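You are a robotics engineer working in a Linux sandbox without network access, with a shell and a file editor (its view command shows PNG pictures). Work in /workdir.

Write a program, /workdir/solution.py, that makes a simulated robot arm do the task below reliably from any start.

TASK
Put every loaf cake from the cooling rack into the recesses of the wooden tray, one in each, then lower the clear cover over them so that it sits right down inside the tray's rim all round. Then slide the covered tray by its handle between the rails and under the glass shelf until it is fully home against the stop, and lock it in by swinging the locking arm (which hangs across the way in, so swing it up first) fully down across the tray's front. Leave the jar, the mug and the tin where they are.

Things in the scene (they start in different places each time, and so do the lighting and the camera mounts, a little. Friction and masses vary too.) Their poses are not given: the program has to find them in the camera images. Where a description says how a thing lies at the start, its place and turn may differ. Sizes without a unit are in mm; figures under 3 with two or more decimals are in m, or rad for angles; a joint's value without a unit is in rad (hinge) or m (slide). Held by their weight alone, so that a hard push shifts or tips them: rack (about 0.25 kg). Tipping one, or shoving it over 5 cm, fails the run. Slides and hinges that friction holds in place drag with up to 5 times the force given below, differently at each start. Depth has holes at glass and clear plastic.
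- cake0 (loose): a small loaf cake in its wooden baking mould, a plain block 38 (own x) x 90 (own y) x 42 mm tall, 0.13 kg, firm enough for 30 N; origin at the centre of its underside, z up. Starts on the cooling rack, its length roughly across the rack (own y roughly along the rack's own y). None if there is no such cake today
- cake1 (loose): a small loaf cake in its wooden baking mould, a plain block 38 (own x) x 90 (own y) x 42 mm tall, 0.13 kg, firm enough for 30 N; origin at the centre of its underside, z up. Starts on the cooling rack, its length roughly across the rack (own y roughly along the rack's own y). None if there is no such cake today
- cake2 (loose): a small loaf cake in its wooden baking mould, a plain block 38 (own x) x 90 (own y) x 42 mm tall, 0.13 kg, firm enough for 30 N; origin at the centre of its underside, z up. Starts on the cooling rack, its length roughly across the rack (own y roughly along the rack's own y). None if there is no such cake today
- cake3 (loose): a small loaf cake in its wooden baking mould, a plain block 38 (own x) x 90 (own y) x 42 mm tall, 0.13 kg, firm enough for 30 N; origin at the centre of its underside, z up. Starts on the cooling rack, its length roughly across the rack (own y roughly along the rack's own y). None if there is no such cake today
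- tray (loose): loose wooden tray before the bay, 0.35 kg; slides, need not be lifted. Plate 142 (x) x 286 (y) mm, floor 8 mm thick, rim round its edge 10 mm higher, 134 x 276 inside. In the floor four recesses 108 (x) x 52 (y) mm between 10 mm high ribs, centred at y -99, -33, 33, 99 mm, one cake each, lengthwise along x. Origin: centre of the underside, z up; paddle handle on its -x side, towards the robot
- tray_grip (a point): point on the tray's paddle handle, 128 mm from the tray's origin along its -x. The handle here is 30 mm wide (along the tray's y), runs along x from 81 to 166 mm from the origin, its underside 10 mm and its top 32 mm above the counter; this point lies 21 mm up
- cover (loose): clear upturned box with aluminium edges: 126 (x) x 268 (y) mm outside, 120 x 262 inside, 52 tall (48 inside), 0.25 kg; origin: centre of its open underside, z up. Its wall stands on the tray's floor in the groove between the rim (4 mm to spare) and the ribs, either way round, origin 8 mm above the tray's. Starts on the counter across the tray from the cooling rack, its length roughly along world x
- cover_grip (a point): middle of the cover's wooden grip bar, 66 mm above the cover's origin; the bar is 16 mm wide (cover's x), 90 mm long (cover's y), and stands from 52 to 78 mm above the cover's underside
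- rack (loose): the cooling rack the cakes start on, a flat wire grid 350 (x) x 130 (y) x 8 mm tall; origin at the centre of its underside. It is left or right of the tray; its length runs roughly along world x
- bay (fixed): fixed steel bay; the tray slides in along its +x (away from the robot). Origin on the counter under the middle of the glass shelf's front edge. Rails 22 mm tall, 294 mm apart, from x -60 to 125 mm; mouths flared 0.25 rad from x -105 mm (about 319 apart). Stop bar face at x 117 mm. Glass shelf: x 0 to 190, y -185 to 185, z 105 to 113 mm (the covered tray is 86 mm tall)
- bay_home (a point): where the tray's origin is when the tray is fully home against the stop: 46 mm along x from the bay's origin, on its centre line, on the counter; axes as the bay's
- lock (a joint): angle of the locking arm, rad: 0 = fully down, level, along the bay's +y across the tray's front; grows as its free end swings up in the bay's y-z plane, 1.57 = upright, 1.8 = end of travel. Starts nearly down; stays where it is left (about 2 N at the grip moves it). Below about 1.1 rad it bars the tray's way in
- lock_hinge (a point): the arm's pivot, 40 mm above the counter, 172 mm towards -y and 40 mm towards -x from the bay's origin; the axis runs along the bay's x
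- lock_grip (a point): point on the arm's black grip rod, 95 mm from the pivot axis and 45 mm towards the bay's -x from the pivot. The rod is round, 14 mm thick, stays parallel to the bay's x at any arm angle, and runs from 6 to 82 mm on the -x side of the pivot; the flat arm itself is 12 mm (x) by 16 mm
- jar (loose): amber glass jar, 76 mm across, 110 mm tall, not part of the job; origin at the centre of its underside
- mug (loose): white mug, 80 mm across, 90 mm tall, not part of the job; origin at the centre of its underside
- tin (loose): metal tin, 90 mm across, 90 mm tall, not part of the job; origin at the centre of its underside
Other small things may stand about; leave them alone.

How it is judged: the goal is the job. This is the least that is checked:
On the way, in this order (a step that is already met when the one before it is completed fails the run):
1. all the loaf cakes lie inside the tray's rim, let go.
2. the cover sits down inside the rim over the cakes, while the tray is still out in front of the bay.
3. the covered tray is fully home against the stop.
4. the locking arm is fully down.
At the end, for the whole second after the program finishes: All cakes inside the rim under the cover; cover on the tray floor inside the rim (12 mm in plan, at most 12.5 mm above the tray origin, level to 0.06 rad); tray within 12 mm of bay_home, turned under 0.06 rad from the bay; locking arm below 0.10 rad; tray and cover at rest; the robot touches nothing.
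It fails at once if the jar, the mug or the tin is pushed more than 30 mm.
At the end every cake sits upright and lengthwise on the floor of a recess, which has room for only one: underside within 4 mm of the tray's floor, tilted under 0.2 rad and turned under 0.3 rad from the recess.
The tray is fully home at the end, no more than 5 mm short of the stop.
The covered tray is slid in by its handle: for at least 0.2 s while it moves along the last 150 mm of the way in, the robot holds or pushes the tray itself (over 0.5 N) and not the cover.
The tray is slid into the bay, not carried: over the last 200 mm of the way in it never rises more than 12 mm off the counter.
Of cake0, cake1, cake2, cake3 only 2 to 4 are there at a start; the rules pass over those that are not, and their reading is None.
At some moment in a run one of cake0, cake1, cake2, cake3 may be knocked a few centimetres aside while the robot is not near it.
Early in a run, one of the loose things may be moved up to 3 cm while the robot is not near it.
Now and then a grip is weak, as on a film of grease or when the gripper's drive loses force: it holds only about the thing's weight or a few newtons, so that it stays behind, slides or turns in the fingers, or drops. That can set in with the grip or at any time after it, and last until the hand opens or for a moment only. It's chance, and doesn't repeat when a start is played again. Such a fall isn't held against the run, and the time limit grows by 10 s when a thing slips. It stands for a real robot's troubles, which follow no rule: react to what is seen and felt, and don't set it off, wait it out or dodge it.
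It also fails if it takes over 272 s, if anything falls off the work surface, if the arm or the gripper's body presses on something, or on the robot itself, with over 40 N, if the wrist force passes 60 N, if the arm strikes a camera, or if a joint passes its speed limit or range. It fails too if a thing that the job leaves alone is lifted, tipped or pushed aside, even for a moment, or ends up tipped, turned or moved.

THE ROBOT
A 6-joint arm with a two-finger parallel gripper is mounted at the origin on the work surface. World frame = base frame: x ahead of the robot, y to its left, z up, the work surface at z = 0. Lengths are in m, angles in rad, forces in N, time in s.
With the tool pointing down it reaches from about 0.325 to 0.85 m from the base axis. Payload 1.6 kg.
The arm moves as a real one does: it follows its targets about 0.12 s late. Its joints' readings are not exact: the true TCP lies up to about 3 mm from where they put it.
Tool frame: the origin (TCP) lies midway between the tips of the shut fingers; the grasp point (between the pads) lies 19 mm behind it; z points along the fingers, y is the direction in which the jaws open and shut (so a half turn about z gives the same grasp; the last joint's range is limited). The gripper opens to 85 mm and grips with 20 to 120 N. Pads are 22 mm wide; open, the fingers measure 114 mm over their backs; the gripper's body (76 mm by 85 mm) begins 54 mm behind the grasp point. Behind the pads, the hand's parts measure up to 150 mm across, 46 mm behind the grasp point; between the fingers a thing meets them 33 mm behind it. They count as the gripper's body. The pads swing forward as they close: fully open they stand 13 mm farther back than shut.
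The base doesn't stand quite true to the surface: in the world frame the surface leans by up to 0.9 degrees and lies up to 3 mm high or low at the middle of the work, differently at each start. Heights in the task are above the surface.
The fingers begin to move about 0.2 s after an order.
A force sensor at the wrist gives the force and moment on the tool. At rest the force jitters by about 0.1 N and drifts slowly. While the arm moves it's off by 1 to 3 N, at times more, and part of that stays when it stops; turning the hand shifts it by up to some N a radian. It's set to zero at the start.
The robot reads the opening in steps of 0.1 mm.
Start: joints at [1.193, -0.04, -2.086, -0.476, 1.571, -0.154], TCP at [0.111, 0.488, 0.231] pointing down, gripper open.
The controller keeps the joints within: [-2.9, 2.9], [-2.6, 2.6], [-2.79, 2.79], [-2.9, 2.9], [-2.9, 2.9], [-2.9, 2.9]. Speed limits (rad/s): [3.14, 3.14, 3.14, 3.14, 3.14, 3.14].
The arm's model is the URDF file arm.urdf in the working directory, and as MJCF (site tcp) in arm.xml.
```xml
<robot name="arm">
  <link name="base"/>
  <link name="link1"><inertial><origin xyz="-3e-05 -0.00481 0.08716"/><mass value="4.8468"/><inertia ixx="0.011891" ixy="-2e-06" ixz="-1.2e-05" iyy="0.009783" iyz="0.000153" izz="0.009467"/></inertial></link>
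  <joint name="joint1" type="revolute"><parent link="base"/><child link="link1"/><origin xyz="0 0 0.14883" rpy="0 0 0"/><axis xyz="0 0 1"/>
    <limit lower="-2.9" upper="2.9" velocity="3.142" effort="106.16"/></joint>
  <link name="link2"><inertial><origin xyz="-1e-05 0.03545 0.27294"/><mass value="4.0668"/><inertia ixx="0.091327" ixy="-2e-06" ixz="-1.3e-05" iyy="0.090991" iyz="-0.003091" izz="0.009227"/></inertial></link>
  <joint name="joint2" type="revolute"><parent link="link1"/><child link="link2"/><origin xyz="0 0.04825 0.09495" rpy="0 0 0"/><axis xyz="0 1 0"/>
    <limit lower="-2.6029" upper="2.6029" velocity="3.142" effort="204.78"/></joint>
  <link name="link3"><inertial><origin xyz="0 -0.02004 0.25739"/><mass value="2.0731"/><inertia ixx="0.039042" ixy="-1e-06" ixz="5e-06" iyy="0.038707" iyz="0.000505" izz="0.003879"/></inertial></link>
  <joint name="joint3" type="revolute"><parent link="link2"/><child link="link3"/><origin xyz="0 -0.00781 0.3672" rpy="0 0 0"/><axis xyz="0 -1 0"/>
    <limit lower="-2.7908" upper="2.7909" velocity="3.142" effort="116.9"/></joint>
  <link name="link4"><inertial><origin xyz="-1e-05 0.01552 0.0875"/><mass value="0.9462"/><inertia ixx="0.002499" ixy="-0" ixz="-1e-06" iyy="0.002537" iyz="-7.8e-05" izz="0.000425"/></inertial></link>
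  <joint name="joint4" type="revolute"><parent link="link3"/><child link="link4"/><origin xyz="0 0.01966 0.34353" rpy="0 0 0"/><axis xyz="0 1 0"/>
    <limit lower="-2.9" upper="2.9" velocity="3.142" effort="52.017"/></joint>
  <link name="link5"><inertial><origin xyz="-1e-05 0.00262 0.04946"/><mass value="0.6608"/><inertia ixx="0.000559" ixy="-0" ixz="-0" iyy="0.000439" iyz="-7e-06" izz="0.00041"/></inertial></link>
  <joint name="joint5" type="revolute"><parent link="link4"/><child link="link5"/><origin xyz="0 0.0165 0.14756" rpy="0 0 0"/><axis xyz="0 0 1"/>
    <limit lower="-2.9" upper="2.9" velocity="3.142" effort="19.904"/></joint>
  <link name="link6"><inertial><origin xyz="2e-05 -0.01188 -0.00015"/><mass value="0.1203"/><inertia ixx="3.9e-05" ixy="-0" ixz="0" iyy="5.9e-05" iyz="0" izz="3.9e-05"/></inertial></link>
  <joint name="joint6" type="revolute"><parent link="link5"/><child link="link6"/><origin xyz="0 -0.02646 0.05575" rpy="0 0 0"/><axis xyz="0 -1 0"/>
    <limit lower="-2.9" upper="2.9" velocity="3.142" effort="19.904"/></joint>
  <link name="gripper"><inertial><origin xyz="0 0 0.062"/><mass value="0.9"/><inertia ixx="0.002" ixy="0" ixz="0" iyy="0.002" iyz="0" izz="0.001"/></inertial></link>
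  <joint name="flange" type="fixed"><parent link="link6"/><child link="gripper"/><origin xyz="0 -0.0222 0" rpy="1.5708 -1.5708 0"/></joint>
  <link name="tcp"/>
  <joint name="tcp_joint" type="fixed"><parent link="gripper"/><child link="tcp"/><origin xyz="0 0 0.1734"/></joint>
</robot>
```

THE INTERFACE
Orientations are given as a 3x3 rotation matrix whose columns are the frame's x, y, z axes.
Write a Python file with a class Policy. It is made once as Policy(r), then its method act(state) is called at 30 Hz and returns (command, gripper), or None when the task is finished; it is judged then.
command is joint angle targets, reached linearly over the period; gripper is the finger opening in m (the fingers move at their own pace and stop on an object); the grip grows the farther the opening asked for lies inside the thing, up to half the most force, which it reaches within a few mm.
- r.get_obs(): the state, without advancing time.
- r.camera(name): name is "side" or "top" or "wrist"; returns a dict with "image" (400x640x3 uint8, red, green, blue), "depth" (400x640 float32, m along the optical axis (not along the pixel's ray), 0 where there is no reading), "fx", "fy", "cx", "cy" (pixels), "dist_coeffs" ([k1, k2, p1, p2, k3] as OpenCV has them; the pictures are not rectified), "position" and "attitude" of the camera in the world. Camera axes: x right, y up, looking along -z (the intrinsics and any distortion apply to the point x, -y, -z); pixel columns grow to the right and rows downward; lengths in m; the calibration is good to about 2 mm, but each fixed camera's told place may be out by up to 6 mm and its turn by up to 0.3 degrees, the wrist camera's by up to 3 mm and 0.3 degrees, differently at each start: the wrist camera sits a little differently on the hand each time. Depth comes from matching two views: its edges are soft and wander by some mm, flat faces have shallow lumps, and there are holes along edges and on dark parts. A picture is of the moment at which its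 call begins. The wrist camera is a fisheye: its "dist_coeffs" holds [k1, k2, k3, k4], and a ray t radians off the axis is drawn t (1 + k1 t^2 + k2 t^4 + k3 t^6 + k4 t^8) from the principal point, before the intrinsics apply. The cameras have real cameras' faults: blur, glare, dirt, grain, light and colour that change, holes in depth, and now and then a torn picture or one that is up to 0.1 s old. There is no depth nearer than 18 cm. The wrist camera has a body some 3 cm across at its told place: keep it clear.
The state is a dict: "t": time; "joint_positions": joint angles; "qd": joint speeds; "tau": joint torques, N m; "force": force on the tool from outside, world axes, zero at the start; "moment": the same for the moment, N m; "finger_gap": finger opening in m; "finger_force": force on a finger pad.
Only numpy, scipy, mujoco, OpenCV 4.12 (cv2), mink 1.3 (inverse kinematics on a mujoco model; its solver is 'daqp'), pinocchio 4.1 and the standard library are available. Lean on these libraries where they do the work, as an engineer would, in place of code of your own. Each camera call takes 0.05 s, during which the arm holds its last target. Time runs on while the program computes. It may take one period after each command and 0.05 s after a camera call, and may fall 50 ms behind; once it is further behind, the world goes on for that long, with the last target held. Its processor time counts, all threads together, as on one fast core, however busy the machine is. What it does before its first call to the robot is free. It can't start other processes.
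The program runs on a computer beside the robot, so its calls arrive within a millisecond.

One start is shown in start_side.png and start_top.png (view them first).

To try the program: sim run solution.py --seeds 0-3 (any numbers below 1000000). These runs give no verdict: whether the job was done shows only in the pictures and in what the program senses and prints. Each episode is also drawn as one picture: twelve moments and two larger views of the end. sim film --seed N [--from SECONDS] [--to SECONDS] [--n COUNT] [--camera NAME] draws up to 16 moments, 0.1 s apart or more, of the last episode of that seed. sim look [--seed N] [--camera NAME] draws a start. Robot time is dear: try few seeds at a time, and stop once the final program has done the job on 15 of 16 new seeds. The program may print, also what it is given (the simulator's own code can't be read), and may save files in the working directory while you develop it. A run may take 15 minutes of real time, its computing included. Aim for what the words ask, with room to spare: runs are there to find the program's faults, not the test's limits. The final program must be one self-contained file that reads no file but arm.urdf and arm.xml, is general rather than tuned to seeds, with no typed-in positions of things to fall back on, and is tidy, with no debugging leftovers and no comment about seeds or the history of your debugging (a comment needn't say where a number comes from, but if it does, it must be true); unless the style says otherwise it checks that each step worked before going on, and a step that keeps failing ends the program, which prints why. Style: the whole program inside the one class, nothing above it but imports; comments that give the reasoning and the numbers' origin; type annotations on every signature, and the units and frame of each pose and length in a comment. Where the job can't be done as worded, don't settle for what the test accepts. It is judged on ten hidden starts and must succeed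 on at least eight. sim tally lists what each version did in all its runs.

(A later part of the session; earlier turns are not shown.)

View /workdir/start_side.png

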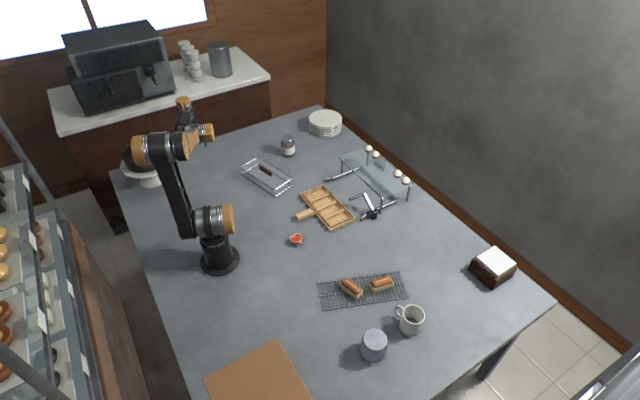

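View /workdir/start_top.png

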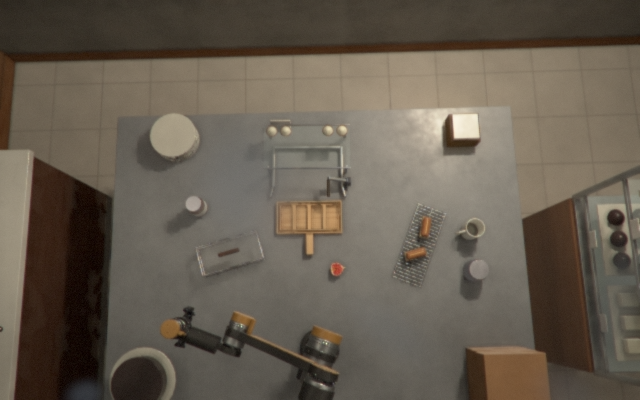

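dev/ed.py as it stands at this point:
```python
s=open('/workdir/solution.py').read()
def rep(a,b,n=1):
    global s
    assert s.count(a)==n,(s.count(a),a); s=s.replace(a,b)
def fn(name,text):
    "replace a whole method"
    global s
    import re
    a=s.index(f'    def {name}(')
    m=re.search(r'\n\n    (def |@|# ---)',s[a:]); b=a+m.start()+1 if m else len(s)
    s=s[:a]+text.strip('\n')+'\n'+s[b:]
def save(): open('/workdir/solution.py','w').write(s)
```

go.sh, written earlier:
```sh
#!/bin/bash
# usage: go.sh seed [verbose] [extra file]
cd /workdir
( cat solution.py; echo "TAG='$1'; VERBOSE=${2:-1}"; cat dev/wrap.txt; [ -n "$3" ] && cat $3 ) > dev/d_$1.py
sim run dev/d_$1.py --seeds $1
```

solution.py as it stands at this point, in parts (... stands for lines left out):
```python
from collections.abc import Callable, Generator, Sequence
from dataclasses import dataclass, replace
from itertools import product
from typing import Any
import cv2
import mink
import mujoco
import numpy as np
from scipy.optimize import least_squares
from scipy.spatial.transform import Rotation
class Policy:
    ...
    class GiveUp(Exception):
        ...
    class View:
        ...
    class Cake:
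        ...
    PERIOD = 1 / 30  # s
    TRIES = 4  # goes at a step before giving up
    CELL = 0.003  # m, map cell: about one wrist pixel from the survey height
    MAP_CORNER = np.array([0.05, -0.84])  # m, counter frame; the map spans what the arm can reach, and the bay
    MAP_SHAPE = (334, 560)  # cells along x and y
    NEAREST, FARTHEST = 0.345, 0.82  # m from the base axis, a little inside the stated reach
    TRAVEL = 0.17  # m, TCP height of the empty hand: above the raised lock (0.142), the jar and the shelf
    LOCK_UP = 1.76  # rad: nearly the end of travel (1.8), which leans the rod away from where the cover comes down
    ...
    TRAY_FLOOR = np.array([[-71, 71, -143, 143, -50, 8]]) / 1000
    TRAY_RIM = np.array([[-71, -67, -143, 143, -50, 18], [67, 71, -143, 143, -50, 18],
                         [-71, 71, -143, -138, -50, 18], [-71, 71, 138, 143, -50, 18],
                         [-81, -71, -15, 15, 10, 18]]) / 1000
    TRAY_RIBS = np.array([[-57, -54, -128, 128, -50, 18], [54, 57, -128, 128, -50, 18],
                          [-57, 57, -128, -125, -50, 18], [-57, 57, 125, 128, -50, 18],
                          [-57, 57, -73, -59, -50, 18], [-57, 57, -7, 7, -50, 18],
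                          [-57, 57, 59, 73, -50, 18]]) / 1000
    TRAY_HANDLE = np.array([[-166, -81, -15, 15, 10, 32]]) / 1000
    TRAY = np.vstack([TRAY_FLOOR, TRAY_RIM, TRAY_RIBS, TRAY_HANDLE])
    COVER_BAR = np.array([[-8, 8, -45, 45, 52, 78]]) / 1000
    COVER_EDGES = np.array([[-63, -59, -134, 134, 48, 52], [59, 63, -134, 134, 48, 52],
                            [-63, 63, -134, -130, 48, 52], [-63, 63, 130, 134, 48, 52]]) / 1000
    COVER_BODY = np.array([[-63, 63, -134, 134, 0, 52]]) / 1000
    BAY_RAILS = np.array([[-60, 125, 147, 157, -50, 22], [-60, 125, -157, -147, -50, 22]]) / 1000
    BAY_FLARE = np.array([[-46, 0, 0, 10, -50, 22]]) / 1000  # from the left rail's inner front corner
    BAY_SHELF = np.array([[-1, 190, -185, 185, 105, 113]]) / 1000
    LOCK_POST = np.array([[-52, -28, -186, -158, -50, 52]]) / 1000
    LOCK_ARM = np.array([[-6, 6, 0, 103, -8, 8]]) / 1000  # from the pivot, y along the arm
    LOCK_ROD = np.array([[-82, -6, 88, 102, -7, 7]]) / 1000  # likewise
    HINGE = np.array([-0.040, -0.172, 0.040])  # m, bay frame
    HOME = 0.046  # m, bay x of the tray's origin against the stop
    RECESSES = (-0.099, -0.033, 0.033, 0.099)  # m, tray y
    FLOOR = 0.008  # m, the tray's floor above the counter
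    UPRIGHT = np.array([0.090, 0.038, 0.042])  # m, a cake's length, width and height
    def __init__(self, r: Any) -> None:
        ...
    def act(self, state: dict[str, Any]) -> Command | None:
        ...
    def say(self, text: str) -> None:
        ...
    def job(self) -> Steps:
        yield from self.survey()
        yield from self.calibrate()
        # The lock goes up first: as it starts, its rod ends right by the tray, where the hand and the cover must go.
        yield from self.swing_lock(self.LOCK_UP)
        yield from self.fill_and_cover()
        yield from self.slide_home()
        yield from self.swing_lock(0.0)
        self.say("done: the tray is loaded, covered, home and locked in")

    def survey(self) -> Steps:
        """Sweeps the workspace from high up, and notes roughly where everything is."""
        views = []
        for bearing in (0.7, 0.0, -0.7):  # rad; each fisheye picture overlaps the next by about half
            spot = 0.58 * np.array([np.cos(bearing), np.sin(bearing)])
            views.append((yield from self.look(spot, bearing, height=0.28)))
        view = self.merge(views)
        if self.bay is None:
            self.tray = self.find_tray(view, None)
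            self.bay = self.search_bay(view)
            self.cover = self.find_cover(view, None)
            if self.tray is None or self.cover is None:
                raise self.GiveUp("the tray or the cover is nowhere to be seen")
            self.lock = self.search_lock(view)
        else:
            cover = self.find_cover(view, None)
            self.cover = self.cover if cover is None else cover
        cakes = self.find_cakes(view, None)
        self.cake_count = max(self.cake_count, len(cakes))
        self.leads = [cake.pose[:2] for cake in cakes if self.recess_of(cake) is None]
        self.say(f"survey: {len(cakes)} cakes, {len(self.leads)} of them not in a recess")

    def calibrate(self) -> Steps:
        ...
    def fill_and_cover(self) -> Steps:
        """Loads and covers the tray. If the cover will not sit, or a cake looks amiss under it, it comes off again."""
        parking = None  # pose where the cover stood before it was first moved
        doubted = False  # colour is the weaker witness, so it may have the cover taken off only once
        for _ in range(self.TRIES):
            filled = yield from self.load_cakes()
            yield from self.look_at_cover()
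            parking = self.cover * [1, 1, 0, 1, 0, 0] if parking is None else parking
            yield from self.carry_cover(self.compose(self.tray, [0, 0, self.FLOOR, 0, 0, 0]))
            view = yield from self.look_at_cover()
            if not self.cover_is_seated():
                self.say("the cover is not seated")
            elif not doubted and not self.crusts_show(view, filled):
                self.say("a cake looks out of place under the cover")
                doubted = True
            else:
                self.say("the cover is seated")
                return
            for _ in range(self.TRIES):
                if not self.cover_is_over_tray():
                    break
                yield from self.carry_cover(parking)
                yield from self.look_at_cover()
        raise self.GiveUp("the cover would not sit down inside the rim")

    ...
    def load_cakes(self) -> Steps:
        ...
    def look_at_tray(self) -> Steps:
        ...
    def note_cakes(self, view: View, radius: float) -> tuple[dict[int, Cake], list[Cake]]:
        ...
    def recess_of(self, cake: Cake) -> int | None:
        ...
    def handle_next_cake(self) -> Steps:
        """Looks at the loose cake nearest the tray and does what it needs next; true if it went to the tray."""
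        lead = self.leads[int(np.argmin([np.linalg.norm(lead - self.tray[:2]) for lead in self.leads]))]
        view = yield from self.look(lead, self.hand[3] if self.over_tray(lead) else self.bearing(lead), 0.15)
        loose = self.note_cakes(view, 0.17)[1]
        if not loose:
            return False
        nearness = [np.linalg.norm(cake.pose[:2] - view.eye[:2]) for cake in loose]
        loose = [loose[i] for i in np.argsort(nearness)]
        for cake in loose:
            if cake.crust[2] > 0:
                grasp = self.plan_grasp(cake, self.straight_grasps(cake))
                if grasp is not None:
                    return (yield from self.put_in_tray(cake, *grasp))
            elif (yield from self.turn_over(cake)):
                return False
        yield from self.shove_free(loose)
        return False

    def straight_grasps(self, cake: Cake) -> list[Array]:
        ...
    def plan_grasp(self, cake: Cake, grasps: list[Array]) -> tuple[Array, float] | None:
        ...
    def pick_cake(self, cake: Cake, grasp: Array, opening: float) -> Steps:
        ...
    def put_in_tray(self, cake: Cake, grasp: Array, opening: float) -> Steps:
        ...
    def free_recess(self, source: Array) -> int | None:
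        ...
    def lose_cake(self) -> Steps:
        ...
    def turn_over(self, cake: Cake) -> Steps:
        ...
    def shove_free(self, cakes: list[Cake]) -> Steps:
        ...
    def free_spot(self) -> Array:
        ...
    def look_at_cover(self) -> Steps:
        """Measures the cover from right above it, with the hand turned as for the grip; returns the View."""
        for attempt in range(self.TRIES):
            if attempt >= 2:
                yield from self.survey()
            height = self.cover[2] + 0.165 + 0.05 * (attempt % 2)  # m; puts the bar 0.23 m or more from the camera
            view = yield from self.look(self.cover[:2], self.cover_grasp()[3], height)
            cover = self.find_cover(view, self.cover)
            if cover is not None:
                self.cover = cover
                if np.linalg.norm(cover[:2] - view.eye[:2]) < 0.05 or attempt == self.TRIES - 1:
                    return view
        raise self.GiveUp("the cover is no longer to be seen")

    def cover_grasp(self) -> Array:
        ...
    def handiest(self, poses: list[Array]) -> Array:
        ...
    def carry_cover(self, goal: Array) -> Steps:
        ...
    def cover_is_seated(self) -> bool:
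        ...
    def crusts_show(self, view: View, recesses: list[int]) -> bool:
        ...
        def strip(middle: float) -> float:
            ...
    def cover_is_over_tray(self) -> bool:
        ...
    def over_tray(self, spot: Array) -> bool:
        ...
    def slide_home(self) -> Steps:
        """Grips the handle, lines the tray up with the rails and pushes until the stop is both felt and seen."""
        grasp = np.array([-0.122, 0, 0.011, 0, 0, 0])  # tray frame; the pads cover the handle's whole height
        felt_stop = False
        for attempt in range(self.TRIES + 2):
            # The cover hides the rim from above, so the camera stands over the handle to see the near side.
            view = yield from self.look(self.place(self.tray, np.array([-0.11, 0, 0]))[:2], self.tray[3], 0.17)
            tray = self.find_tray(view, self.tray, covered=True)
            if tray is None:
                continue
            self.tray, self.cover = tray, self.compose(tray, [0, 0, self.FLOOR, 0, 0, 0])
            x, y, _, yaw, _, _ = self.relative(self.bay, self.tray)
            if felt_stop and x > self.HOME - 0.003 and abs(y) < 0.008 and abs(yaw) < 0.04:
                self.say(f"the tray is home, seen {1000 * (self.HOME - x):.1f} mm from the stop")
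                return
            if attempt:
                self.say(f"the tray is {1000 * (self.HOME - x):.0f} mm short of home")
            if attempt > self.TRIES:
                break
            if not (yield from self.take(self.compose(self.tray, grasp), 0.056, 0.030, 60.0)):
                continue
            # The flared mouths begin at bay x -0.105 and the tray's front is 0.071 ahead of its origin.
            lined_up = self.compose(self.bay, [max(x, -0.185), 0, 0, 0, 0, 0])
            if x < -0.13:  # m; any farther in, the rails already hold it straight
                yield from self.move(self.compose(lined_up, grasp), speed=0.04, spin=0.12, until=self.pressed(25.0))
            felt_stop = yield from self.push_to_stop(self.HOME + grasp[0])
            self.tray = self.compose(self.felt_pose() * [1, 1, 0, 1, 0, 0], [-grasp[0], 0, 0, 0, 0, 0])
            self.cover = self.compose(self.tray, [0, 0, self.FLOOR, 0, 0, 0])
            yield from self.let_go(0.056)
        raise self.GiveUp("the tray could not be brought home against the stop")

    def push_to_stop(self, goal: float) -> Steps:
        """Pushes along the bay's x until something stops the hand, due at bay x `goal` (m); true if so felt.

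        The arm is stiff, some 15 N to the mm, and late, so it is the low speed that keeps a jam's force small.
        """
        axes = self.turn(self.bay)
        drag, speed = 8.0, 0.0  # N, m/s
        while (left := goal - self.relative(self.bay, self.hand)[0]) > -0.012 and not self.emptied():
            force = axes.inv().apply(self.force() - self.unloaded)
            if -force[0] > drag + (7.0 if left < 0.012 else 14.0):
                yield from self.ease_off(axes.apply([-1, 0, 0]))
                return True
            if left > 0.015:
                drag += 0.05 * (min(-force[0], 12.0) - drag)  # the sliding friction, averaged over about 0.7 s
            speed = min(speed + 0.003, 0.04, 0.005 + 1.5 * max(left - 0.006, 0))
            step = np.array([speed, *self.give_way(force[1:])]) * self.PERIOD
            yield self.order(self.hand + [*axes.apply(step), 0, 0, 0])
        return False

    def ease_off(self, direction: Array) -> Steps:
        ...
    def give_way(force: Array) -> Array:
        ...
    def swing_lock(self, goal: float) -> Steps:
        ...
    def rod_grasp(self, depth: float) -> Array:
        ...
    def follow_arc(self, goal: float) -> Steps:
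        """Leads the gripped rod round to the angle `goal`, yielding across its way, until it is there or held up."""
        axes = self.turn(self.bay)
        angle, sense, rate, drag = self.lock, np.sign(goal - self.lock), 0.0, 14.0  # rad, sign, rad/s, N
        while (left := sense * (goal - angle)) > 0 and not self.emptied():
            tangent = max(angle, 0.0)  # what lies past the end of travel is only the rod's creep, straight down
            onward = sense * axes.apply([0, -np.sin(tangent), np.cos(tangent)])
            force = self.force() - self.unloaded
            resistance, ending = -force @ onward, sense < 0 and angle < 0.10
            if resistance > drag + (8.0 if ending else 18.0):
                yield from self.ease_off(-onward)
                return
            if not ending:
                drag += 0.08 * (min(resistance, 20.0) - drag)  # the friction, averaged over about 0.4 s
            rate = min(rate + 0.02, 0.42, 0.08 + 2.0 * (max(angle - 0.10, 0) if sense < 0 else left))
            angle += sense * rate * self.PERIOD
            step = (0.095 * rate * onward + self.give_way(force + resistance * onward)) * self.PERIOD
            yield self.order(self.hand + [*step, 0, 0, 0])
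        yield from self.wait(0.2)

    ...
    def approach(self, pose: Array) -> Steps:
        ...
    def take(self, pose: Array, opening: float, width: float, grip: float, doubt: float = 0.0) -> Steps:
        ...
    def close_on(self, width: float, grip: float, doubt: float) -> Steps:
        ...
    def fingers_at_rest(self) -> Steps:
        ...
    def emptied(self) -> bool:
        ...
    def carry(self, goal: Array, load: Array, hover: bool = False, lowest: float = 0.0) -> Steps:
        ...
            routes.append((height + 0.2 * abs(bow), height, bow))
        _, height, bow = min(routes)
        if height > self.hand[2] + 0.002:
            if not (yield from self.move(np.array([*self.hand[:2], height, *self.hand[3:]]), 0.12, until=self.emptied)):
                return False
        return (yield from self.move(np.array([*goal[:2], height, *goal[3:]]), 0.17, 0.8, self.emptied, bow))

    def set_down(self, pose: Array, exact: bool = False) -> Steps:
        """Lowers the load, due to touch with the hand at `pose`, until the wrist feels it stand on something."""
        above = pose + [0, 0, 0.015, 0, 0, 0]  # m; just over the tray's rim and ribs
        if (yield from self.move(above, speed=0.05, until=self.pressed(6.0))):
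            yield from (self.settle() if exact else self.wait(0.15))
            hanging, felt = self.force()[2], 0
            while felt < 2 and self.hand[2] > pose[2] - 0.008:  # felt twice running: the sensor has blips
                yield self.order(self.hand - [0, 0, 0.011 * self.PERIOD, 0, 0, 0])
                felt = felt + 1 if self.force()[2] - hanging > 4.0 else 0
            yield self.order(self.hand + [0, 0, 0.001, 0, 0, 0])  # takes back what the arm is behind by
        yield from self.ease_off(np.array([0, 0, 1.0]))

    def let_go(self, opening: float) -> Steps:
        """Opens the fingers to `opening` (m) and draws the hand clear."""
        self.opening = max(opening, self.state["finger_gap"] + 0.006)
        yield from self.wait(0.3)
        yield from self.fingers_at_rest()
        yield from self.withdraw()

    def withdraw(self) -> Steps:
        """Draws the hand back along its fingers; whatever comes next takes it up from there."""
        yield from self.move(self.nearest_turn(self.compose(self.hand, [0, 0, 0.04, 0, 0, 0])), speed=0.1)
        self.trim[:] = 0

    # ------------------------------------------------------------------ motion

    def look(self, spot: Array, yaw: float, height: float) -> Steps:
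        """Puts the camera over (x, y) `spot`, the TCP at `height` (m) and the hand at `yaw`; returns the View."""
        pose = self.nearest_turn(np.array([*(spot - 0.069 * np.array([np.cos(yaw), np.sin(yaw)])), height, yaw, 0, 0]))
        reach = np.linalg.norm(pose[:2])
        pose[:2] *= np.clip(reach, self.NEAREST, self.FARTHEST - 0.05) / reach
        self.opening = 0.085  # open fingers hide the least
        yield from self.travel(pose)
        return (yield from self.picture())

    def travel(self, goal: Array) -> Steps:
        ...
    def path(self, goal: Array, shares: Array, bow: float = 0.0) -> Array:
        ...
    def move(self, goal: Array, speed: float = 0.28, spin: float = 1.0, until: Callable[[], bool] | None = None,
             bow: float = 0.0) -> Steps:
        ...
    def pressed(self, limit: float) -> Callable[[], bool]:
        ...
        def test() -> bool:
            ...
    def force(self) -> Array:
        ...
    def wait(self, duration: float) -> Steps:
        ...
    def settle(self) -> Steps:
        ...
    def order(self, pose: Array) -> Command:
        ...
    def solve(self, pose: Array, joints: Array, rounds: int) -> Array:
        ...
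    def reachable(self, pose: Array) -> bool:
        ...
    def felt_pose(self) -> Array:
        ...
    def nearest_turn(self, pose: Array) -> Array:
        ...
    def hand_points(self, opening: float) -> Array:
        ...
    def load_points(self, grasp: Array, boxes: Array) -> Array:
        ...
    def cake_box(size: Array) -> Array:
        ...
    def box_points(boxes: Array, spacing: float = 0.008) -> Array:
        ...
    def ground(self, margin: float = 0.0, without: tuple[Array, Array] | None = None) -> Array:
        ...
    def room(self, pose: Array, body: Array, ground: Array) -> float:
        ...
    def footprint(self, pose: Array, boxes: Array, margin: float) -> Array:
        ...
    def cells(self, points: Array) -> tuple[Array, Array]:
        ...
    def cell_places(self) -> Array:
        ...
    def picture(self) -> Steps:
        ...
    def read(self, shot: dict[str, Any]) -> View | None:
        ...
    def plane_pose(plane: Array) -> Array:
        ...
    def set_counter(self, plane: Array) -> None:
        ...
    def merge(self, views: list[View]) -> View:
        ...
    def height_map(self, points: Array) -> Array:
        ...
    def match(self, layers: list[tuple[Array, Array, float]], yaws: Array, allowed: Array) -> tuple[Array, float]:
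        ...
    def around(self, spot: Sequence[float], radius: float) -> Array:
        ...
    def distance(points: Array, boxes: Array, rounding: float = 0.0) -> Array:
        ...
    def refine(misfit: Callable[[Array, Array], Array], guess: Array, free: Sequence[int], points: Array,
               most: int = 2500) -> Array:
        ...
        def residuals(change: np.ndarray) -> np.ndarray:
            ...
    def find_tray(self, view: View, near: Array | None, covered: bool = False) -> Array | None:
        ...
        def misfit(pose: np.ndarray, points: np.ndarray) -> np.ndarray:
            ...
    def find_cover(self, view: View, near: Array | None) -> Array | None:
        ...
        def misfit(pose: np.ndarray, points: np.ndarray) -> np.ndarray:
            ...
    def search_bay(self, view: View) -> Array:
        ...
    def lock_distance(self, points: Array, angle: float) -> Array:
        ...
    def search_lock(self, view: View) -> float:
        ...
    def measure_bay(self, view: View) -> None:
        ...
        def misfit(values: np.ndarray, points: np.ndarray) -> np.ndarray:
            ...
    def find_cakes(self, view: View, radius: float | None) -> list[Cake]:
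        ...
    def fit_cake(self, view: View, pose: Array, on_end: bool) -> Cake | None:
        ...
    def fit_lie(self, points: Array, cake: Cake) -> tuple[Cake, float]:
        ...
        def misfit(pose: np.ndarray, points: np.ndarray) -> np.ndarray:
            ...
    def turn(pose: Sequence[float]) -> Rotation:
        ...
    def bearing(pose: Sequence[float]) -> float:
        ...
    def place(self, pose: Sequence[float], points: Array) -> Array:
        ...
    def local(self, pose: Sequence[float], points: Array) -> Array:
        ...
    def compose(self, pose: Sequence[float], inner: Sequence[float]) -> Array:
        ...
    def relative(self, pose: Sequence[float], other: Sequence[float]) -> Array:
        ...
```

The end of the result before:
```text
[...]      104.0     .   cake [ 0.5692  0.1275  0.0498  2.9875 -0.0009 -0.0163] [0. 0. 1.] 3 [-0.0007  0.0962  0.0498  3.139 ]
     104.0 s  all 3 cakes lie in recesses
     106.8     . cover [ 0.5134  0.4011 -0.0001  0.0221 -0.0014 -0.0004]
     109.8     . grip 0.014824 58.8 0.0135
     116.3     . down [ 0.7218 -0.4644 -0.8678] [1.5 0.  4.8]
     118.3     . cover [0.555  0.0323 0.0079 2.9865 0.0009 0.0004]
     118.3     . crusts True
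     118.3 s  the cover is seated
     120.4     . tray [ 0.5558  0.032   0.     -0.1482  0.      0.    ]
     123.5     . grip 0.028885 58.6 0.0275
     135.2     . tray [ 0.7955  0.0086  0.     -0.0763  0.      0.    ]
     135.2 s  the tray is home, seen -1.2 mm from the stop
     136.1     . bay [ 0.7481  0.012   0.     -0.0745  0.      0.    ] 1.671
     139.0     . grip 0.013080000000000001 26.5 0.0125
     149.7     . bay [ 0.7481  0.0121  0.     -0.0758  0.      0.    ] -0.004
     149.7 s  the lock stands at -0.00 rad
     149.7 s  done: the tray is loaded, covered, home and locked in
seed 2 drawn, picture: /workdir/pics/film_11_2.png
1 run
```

```bash
cd /workdir; cat > dev/e4.py <<'E'
from ed import *
rep('''        yield from self.swing_lock(self.LOCK_UP)
''','''        yield from self.swing_lock(self.LOCK_UP)
        # Things may have been moved since the first sweep, and a second count guards against a cake being missed.
        yield from self.survey()
''')
rep('''                yield from self.carry_cover(parking)
                yield from self.look_at_cover()
''','''                yield from self.carry_cover(parking)
                yield from self.look_at_cover()
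            yield from self.calibrate()  # or a bad calibration would spoil every go alike
''')
rep('''        for bearing in (0.7, 0.0, -0.7):  # rad; each fisheye picture overlaps the next by about half
''','''        side = np.copysign(0.7, self.hand[1])  # rad; each fisheye picture overlaps the next by about half
        for bearing in (side, 0.0, -side):
''')
rep("        self.opening = 0.085  # open fingers hide the least\n","")
rep("else self.bearing(lead), 0.15)","else self.bearing(lead), 0.17)")
rep("self.cover[2] + 0.165 + 0.05 * (attempt % 2)  # m; puts the bar 0.23 m or more","self.cover[2] + 0.18 + 0.05 * (attempt % 2)  # m; puts the bar 0.24 m or more")
rep('''        felt_stop = False
''','''        stops = 0  # pushes in a row that ended against something
''')
rep('''            if felt_stop and x > self.HOME - 0.003 and abs(y) < 0.008 and abs(yaw) < 0.04:
''','''            # The camera places the tray to about 1 mm; after two pushes that ended alike the feel counts for more.
            if stops and self.HOME - x < min(stops, 2) * 0.002 and abs(y) < 0.008 and abs(yaw) < 0.045:
''')
rep('''                self.say(f"the tray is {1000 * (self.HOME - x):.0f} mm short of home")''',
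'''                self.say(f"the tray is seen {1000 * (self.HOME - x):.0f} mm from the stop; pushing again")''')
rep('''            felt_stop = yield from self.push_to_stop(self.HOME + grasp[0])
''','''            stops = stops + 1 if (yield from self.push_to_stop(self.HOME + grasp[0])) else 0
''')
rep('''            if -force[0] > drag + (7.0 if left < 0.012 else 14.0):''','''            if -force[0] > drag + (7.0 if left < 0.012 else 14.0) or np.linalg.norm(force) > self.MOST_FORCE:''')
rep('''            if resistance > drag + (8.0 if ending else 18.0):''','''            if resistance > drag + (8.0 if ending else 18.0) or np.linalg.norm(force) > self.MOST_FORCE:''')
rep('''    LOCK_UP =''','''    MOST_FORCE = 35.0  # N at which any push is broken off; the wrist may take 60
    LOCK_UP =''')
fn('set_down','''
    def set_down(self, pose: Array, exact: bool = False) -> Steps:
        """Lowers the load, due to touch with the hand at `pose`, until the wrist feels it stand on something."""
        above = pose + [0, 0, 0.015, 0, 0, 0]  # m; just over the tray's rim and ribs
        if (yield from self.move(above, speed=0.05, until=self.upset())):
            yield from (self.settle() if exact else self.wait(0.15))
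            hanging, felt = self.force()[2], 0
            # Contact must be felt twice running, since the sensor has blips.
            while felt < 2 and self.hand[2] > pose[2] - 0.008 and not self.emptied():
                yield self.order(self.hand - [0, 0, 0.011 * self.PERIOD, 0, 0, 0])
                felt = felt + 1 if self.force()[2] - hanging > 4.0 else 0
            yield self.order(self.hand + [0, 0, 0.001, 0, 0, 0])  # takes back what the arm is behind by
        yield from self.ease_off(np.array([0, 0, 1.0]))

    def upset(self) -> Callable[[], bool]:
        """A test for the load having left the fingers or run into something."""
        pressed = self.pressed(7.0)

        def test() -> bool:
            return pressed() or self.emptied()
        return test
''')
save()
E
cd dev; python e4.py; cd ..; sed -i 's/for q in (1, -1):/for q in sorted((1, -1), key=lambda q: -np.cos(c.pose[3] + q * np.pi \/ 2 - s.bearing(spot))):/' dev/x_side.txt
python - <<'E'
s=open('dev/x_side.txt').read()
s=s.replace("        yield from s.load_cakes()","        s.leads=[l for l in s.leads if np.linalg.norm(l-spot)<0.1]; s.cake_count=1\n        for k in range(3): yield from s.handle_next_cake()\n        yield from s.look_at_tray()")
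open('dev/x_side.txt','w').write(s)
E
cat >> dev/wrap.txt <<'E'
    def fit_lie(s, pts, c):
        r = super().fit_lie(pts, c); s._errs = getattr(s, '_errs', []) + [round(r[1] * 1e3, 2)]; return r
    def fit_cake(s, *a):
        s._errs = []; r = super().fit_cake(*a)
        if r is None or r.crust[2] <= 0 or min(s._errs[1:]) < 1.25 * s._errs[0]: s.dbg('   lie', None if r is None else r.crust, s._errs, a[1][:3])
        return r
E
cat > dev/slips.py <<'E'
import sys,pickle,numpy as np
for t in sys.argv[1:]:
    L=pickle.load(open(f'data/run_{t}.pkl','rb'))['log']; f=L[:,5]; out=[]
    i=10
    while i<len(L)-1:
        if np.ptp(L[i-9:i+1,6])<1e-6 and f[i-5]>12 and f[i]<0.8*f[i-5]: out.append((round(L[i,0],1),round(f[i-5]),round(f[i:i+8].min(),1),round(L[i,4]*1e3))); i+=30
        i+=1
    print(t,'force drops (t, before, after, gap):',[tuple(map(float,o)) for o in out],'max cake grip',f[(L[:,4]>0.035)].max().round(1))
E
dev/go.sh 6 1 dev/x_side.txt > data/o_6.txt 2>&1 & for s in 10 11 12; do dev/go.sh $s > data/o_$s.txt 2>&1 & done; wait; cut -c1-150 data/o_6.txt;  for s in 10 11 12; do grep -v -e '\.   cake' -e '\. tray' data/o_$s.txt; done; python dev/slips.py 6 10 11 12
```

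```text
seed 6: ran (106.34 s, 3.11 s of it while the program computed)
  peaks (forces smoothed over 0.04 s; joint_speed as a share of its limit): {'wrist_N': 10.6, 'joint_speed': 0.78}
  printed:
       4.8     . tray [ 0.5722 -0.0068  0.     -0.0466  0.      0.    ]
       4.8     . cover [ 0.5209  0.3173 -0.0001  2.9    -0.0017  0.0019]
       4.8     .   cake [ 0.4343 -0.3656  0.0498  1.1603  0.006   0.0137] [0. 0. 1.] None 
       4.8     .   cake [ 0.5263 -0.3311  0.0496  2.1139 -0.0098 -0.0201] [0. 0. 1.] None 
       4.8     .   cake [ 0.617  -0.2891  0.0497  1.9658 -0.0004 -0.0077] [0. 0. 1.] None 
       4.8 s  survey: 3 cakes, 3 of them not in a recess
       8.2     . tray [ 0.5699 -0.0064  0.     -0.0473  0.      0.    ]
      12.1     . tray [ 0.571  -0.0053  0.     -0.047   0.      0.    ]
      12.1     . calib [-0.0006  0.0005  0.    ] [0.     0.     0.0105 0.     0.0091 0.0008]
      14.9     .   cake [ 0.4302 -0.3649  0.0499  1.157  -0.0001  0.0155] [0. 0. 1.] None 
      14.9     .   cake [ 0.5223 -0.3295  0.0497  2.1174  0.0028 -0.0027] [0. 0. 1.] None 
      14.9 s  turning a tumbled cake
      22.5     . grip 0.037714000000000004 20.9 0.0373
      29.6     . down [ 0.6691  0.2274 -1.224 ] [ 1.4 -0.1  4. ]
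      32.6     .    lie [1. 0. 0.] [0.49] [0.3132 0.2828 0.0907]
      32.6     .   cake [ 0.3118  0.2822  0.0899  2.3212  0.0073 -0.0008] [1. 0. 0.] None 
      32.6 s  turning a tumbled cake
      39.5     . grip 0.041638 22.2 0.0412
      46.9     . down [ 0.7859 -0.7277 -2.6542] [ 0.5 -1.6  4.5]
      50.1     .    lie [ 0. -1.  0.] [1.39, 0.95, 0.54] [ 0.4025 -0.2055  0.0386]
      50.1     .   cake [ 0.4052 -0.205   0.0379  1.1199  0.0011 -0.0018] [ 0. -1.  0.] None 
      50.1     .   cake [ 0.5226 -0.3296  0.0498  2.1159  0.0013 -0.0026] [0. 0. 1.] None 
      50.1     .   cake [ 0.6132 -0.2884  0.0498  1.9793  0.0007 -0.0098] [0. 0. 1.] None 
      51.6     .    lie [ 0. -1.  0.] [1.41, 0.89, 0.57] [ 0.4175 -0.1395  0.0387]
      51.6     .   cake [ 0.4179 -0.1403  0.0378  1.1136 -0.002   0.0066] [ 0. -1.  0.] None 
      52.9     .    lie [ 0. -1.  0.] [1.35, 0.99, 0.53] [ 0.4175 -0.1425  0.0384]
      52.9     .   cake [ 0.4175 -0.141   0.0379  1.1207  0.0029 -0.0117] [ 0. -1.  0.] None 
      52.9     .   cake [ 0.5229 -0.3299  0.0498  2.1177 -0.006   0.0089] [0. 0. 1.] None 
      54.0     .    lie [ 0. -1.  0.] [1.45, 0.83, 0.52] [ 0.4175 -0.1395  0.0386]
      54.0     .   cake [ 0.4177 -0.141   0.0378  1.1173 -0.0006  0.0057] [ 0. -1.  0.] None 
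      54.0     . SETUP DONE
      55.0     .    lie [ 0. -1.  0.] [1.49, 0.89, 0.55] [ 0.4175 -0.1425  0.0386]
      55.0     .   cake [ 0.4179 -0.1403  0.0379  1.108   0.0019 -0.0014] [ 0. -1.  0.] None 
      55.0 s  turning a tumbled cake
      63.0     . grip 0.041638 21.9 0.0412
      68.7     . down [ 1.0447  0.7811 -1.5369] [0.5 0.9 4.4]
      71.7     .    lie [1. 0. 0.] [0.54] [0.305  0.291  0.0906]
      71.7     .   cake [ 0.3045  0.2914  0.0898  0.7498 -0.0034 -0.0049] [1. 0. 0.] None 
      71.7 s  turning a tumbled cake
      78.3     . grip 0.037714000000000004 20.0 0.0373
      85.7     . down [ 0.635  -0.7505 -3.1472] [-0.3 -1.5  4.4]
      88.7     .   cake [ 0.3991 -0.205   0.0418  1.1127  0.0007  0.0078] [0. 0. 1.] None 
      94.5     . grip 0.037714000000000004 19.6 0.0373
      98.1     . tray [ 0.5678 -0.0057  0.     -0.0469  0.      0.    ]
     102.8     . down [ 0.6929 -0.071   0.4376] [1.7 0.1 5.3]
     104.8     . tray [ 0.5678 -0.0057  0.     -0.0467  0.      0.    ]
     104.8     .   cake [0.5723 0.0924 0.0499 3.0893 0.0066 0.0011] [0. 0. 1.] 3 [-0.      0.0982  0.0499  3.136 ]
seed 6 drawn, picture: /workdir/pics/film_12_6.png
1 run
seed 10: ran (129.0 s, 4.9 s of it while the program computed)
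  peaks (forces smoothed over 0.04 s; joint_speed as a share of its limit): {'wrist_N': 25.08, 'joint_speed': 0.61}
  printed:
       4.9     . cover [ 0.3988 -0.2542 -0.0002  0.451  -0.0036 -0.0007]
       4.9 s  survey: 3 cakes, 3 of them not in a recess
      12.3     . calib [ 0.0014 -0.0021  0.    ] [0.     0.     0.0052 0.     0.0085 0.0043]
      14.5     . bay [ 0.7548  0.0335  0.     -0.0612  0.      0.    ] 0.239
      17.3     . grip 0.013189000000000001 30.7 0.0125
      23.9     . bay [ 0.7546  0.0336  0.     -0.0609  0.      0.    ] 1.687
      23.9 s  the lock stands at 1.69 rad
      29.0     . cover [ 0.3952 -0.255  -0.      0.4439 -0.0016 -0.0013]
      29.0 s  survey: 3 cakes, 3 of them not in a recess
      36.0     . grip 0.037605 21.6 0.0372
      42.9     . down [ 0.5392 -0.191  -0.561 ] [1.5 0.1 4.4]
      51.9     . grip 0.037714000000000004 20.8 0.0373
      59.9     . down [ 0.6607 -0.0432 -0.3528] [ 2.1 -0.3  4.7]
      67.8     . grip 0.037714000000000004 20.7 0.0373
      74.5     . down [ 0.6882 -0.115  -0.3825] [2.3 0.6 5.1]
      76.3 s  all 3 cakes lie in recesses
      78.2     . cover [ 0.3951 -0.2559  0.0001  0.4479  0.0006 -0.0007]
      81.1     . grip 0.014824 58.6 0.0135
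      86.9     . down [ 0.6123 -0.1144  0.1089] [-1.5  0.1  4.7]
      88.9     . cover [ 0.5582  0.0371  0.008  -0.0157 -0.     -0.0008]
      88.9     . crusts True
      88.9 s  the cover is seated
      94.2     . grip 0.028885 59.0 0.0275
     107.2 s  the tray is seen -1 mm from the stop; pushing again
     110.2     . grip 0.028885 58.8 0.0275
     113.0 s  the tray is home, seen -1.3 mm from the stop
     114.0     . bay [ 0.7544  0.0334  0.     -0.0597  0.      0.    ] 1.682
     116.9     . grip 0.013080000000000001 27.3 0.0125
     127.6     . bay [ 0.7544  0.0334  0.     -0.0617  0.      0.    ] -0.003
     127.6 s  the lock stands at -0.00 rad
     127.6 s  done: the tray is loaded, covered, home and locked in
seed 10 drawn, picture: /workdir/pics/film_15_10.png
1 run
seed 11: ran (139.64 s, 5.88 s of it while the program computed)
  peaks (forces smoothed over 0.04 s; joint_speed as a share of its limit): {'wrist_N': 22.01, 'joint_speed': 0.62}
  printed:
       4.8     . cover [ 0.3832 -0.3204 -0.0001  0.354  -0.001   0.0002]
       4.8 s  survey: 2 cakes, 2 of them not in a recess
      12.4     . calib [ 0.0018 -0.0002  0.    ] [ 0.      0.     -0.0071  0.     -0.0075 -0.0064]
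      14.5     . bay [ 0.7407  0.0447  0.     -0.0835  0.      0.    ] 0.037
      17.4     . grip 0.013189000000000001 30.3 0.0125
      24.5     . bay [ 0.7406  0.0447  0.     -0.0825  0.      0.    ] 1.711
      24.5 s  the lock stands at 1.71 rad
      29.6     . cover [ 0.3879 -0.3241 -0.      0.3499 -0.0024  0.0004]
      29.6 s  survey: 2 cakes, 2 of them not in a recess
      37.3     . grip 0.038041000000000005 19.6 0.0376
      44.2     . down [ 0.5807  0.0005 -0.5653] [0.8 0.3 5.3]
      52.1     . grip 0.037714000000000004 20.7 0.0373
      59.3     . down [ 0.4819  0.2292 -0.8479] [ 0.8 -0.1  4.9]
      61.2 s  all 2 cakes lie in recesses
      63.2     . cover [ 0.3881 -0.3253  0.0001  0.3518 -0.     -0.    ]
      66.2     . grip 0.014824 58.6 0.0135
      66.7 s  the cover slipped out of the fingers
      68.6     . cover [ 0.3886 -0.3254  0.0001  0.3522  0.0007 -0.    ]
      68.6 s  the cover is not seated
      74.7     . calib [ 0.0018 -0.0001  0.    ] [ 0.      0.     -0.0072  0.     -0.0077 -0.0063]
      77.0 s  all 2 cakes lie in recesses
      78.9     . cover [ 0.3881 -0.3257  0.      0.3503  0.0004 -0.0008]
      81.9     . grip 0.014824 58.6 0.0135
      82.4 s  the cover slipped out of the fingers
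      84.3     . cover [ 0.3878 -0.3243  0.      0.3512  0.0007 -0.0003]
      84.3 s  the cover is not seated
      90.3     . calib [ 0.0018 -0.0001  0.    ] [ 0.      0.     -0.0071  0.     -0.0075 -0.0063]
      92.6 s  all 2 cakes lie in recesses
      94.6     . cover [ 0.3875 -0.3243  0.0001  0.3508  0.0012 -0.0002]
      97.6     . grip 0.014824 58.5 0.0135
     105.0     . down [ 0.8125 -0.0531  0.3617] [1.6 0.3 4.8]
     107.0     . cover [0.5391 0.072  0.008  3.0029 0.0004 0.0015]
     107.0     . crusts True
     107.0 s  the cover is seated
     112.2     . grip 0.028885 59.2 0.0275
     124.0 s  the tray is home, seen -1.4 mm from the stop
     124.9     . bay [ 0.7404  0.0447  0.     -0.0827  0.      0.    ] 1.71
     127.8     . grip 0.013080000000000001 27.1 0.0125
     138.2     . bay [ 0.7404  0.0449  0.     -0.0847  0.      0.    ] -0.003
     138.2 s  the lock stands at -0.00 rad
     138.2 s  done: the tray is loaded, covered, home and locked in
seed 11 drawn, picture: /workdir/pics/film_13_11.png
1 run
seed 12: ran (163.28 s, 7.25 s of it while the program computed)
  peaks (forces smoothed over 0.04 s; joint_speed as a share of its limit): {'wrist_N': 19.85, 'joint_speed': 0.62}
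  printed:
       4.8     . cover [ 0.4053 -0.3428 -0.0002  2.7795 -0.0012  0.0013]
       4.8 s  survey: 4 cakes, 4 of them not in a recess
      12.6     . calib [-0.0013 -0.0001  0.    ] [ 0.      0.     -0.0022  0.     -0.0118 -0.0083]
      14.6     . bay [ 0.7325  0.1278  0.     -0.0568  0.      0.    ] 0.431
      17.5     . grip 0.013189000000000001 29.1 0.0125
      23.6     . bay [ 0.7324  0.1276  0.     -0.058   0.      0.    ] 1.686
      23.6 s  the lock stands at 1.69 rad
      28.5     . cover [ 0.4093 -0.3451 -0.0002  2.7792 -0.0018  0.0015]
      28.5 s  survey: 4 cakes, 4 of them not in a recess
      37.8     . grip 0.037714000000000004 19.6 0.0373
      46.4     . down [ 0.6809  0.213  -0.8122] [ 1.5 -0.1  5.4]
      49.6 s  no room for the fingers, so a cake is pushed out from the others
      62.1     . grip 0.037714000000000004 19.5 0.0373
      69.8     . down [ 0.5657  0.2846 -0.4895] [ 0.9 -0.1  4.9]
      73.2 s  no room for the fingers, so a cake is pushed out from the others
      80.0 s  no room for the fingers, so a cake is pushed out from the others
      87.1 s  no room for the fingers, so a cake is pushed out from the others
      94.0 s  no room for the fingers, so a cake is pushed out from the others
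     100.9 s  no room for the fingers, so a cake is pushed out from the others
     108.0 s  no room for the fingers, so a cake is pushed out from the others
     115.1 s  no room for the fingers, so a cake is pushed out from the others
     121.9 s  no room for the fingers, so a cake is pushed out from the others
     128.9 s  no room for the fingers, so a cake is pushed out from the others
     135.8 s  no room for the fingers, so a cake is pushed out from the others
     142.8 s  no room for the fingers, so a cake is pushed out from the others
     149.7 s  no room for the fingers, so a cake is pushed out from the others
     156.8 s  no room for the fingers, so a cake is pushed out from the others
     162.0 s  giving up: only 2 of 4 cakes could be put into recesses
seed 12 drawn, picture: /workdir/pics/film_14_12.png
1 run
6 force drops (t, before, after, gap): [(29.9, 21.0, 0.0, 51.0), (47.2, 23.0, 0.0, 55.0), (69.0, 22.0, 0.0, 55.0), (86.0, 20.0, 0.0, 51.0), (103.1, 20.0, 0.0, 49.0)] max cake grip 23.1
10 force drops (t, before, after, gap): [(22.2, 27.0, 0.0, 26.0), (43.2, 22.0, 0.0, 49.0), (60.2, 21.0, 0.0, 49.0), (74.8, 21.0, 0.0, 49.0), (87.2, 48.0, 0.0, 28.0), (105.3, 61.0, 0.0, 42.0), (111.4, 59.0, 0.0, 42.0), (125.6, 33.0, 0.0, 26.0)] max cake grip 22.7
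11 force drops (t, before, after, gap): [(22.8, 26.0, 0.0, 26.0), (44.5, 17.0, 0.0, 50.0), (59.6, 21.0, 0.0, 49.0), (66.2, 59.0, 4.1, 15.0), (82.0, 59.0, 7.5, 15.0), (105.3, 60.0, 0.0, 28.0), (122.4, 60.0, 0.0, 42.0), (136.3, 32.0, 0.0, 26.0)] max cake grip 22.1
12 force drops (t, before, after, gap): [(21.9, 26.0, 0.0, 26.0), (46.7, 20.0, 0.0, 49.0), (70.1, 20.0, 0.0, 49.0)] max cake grip 21.2
```

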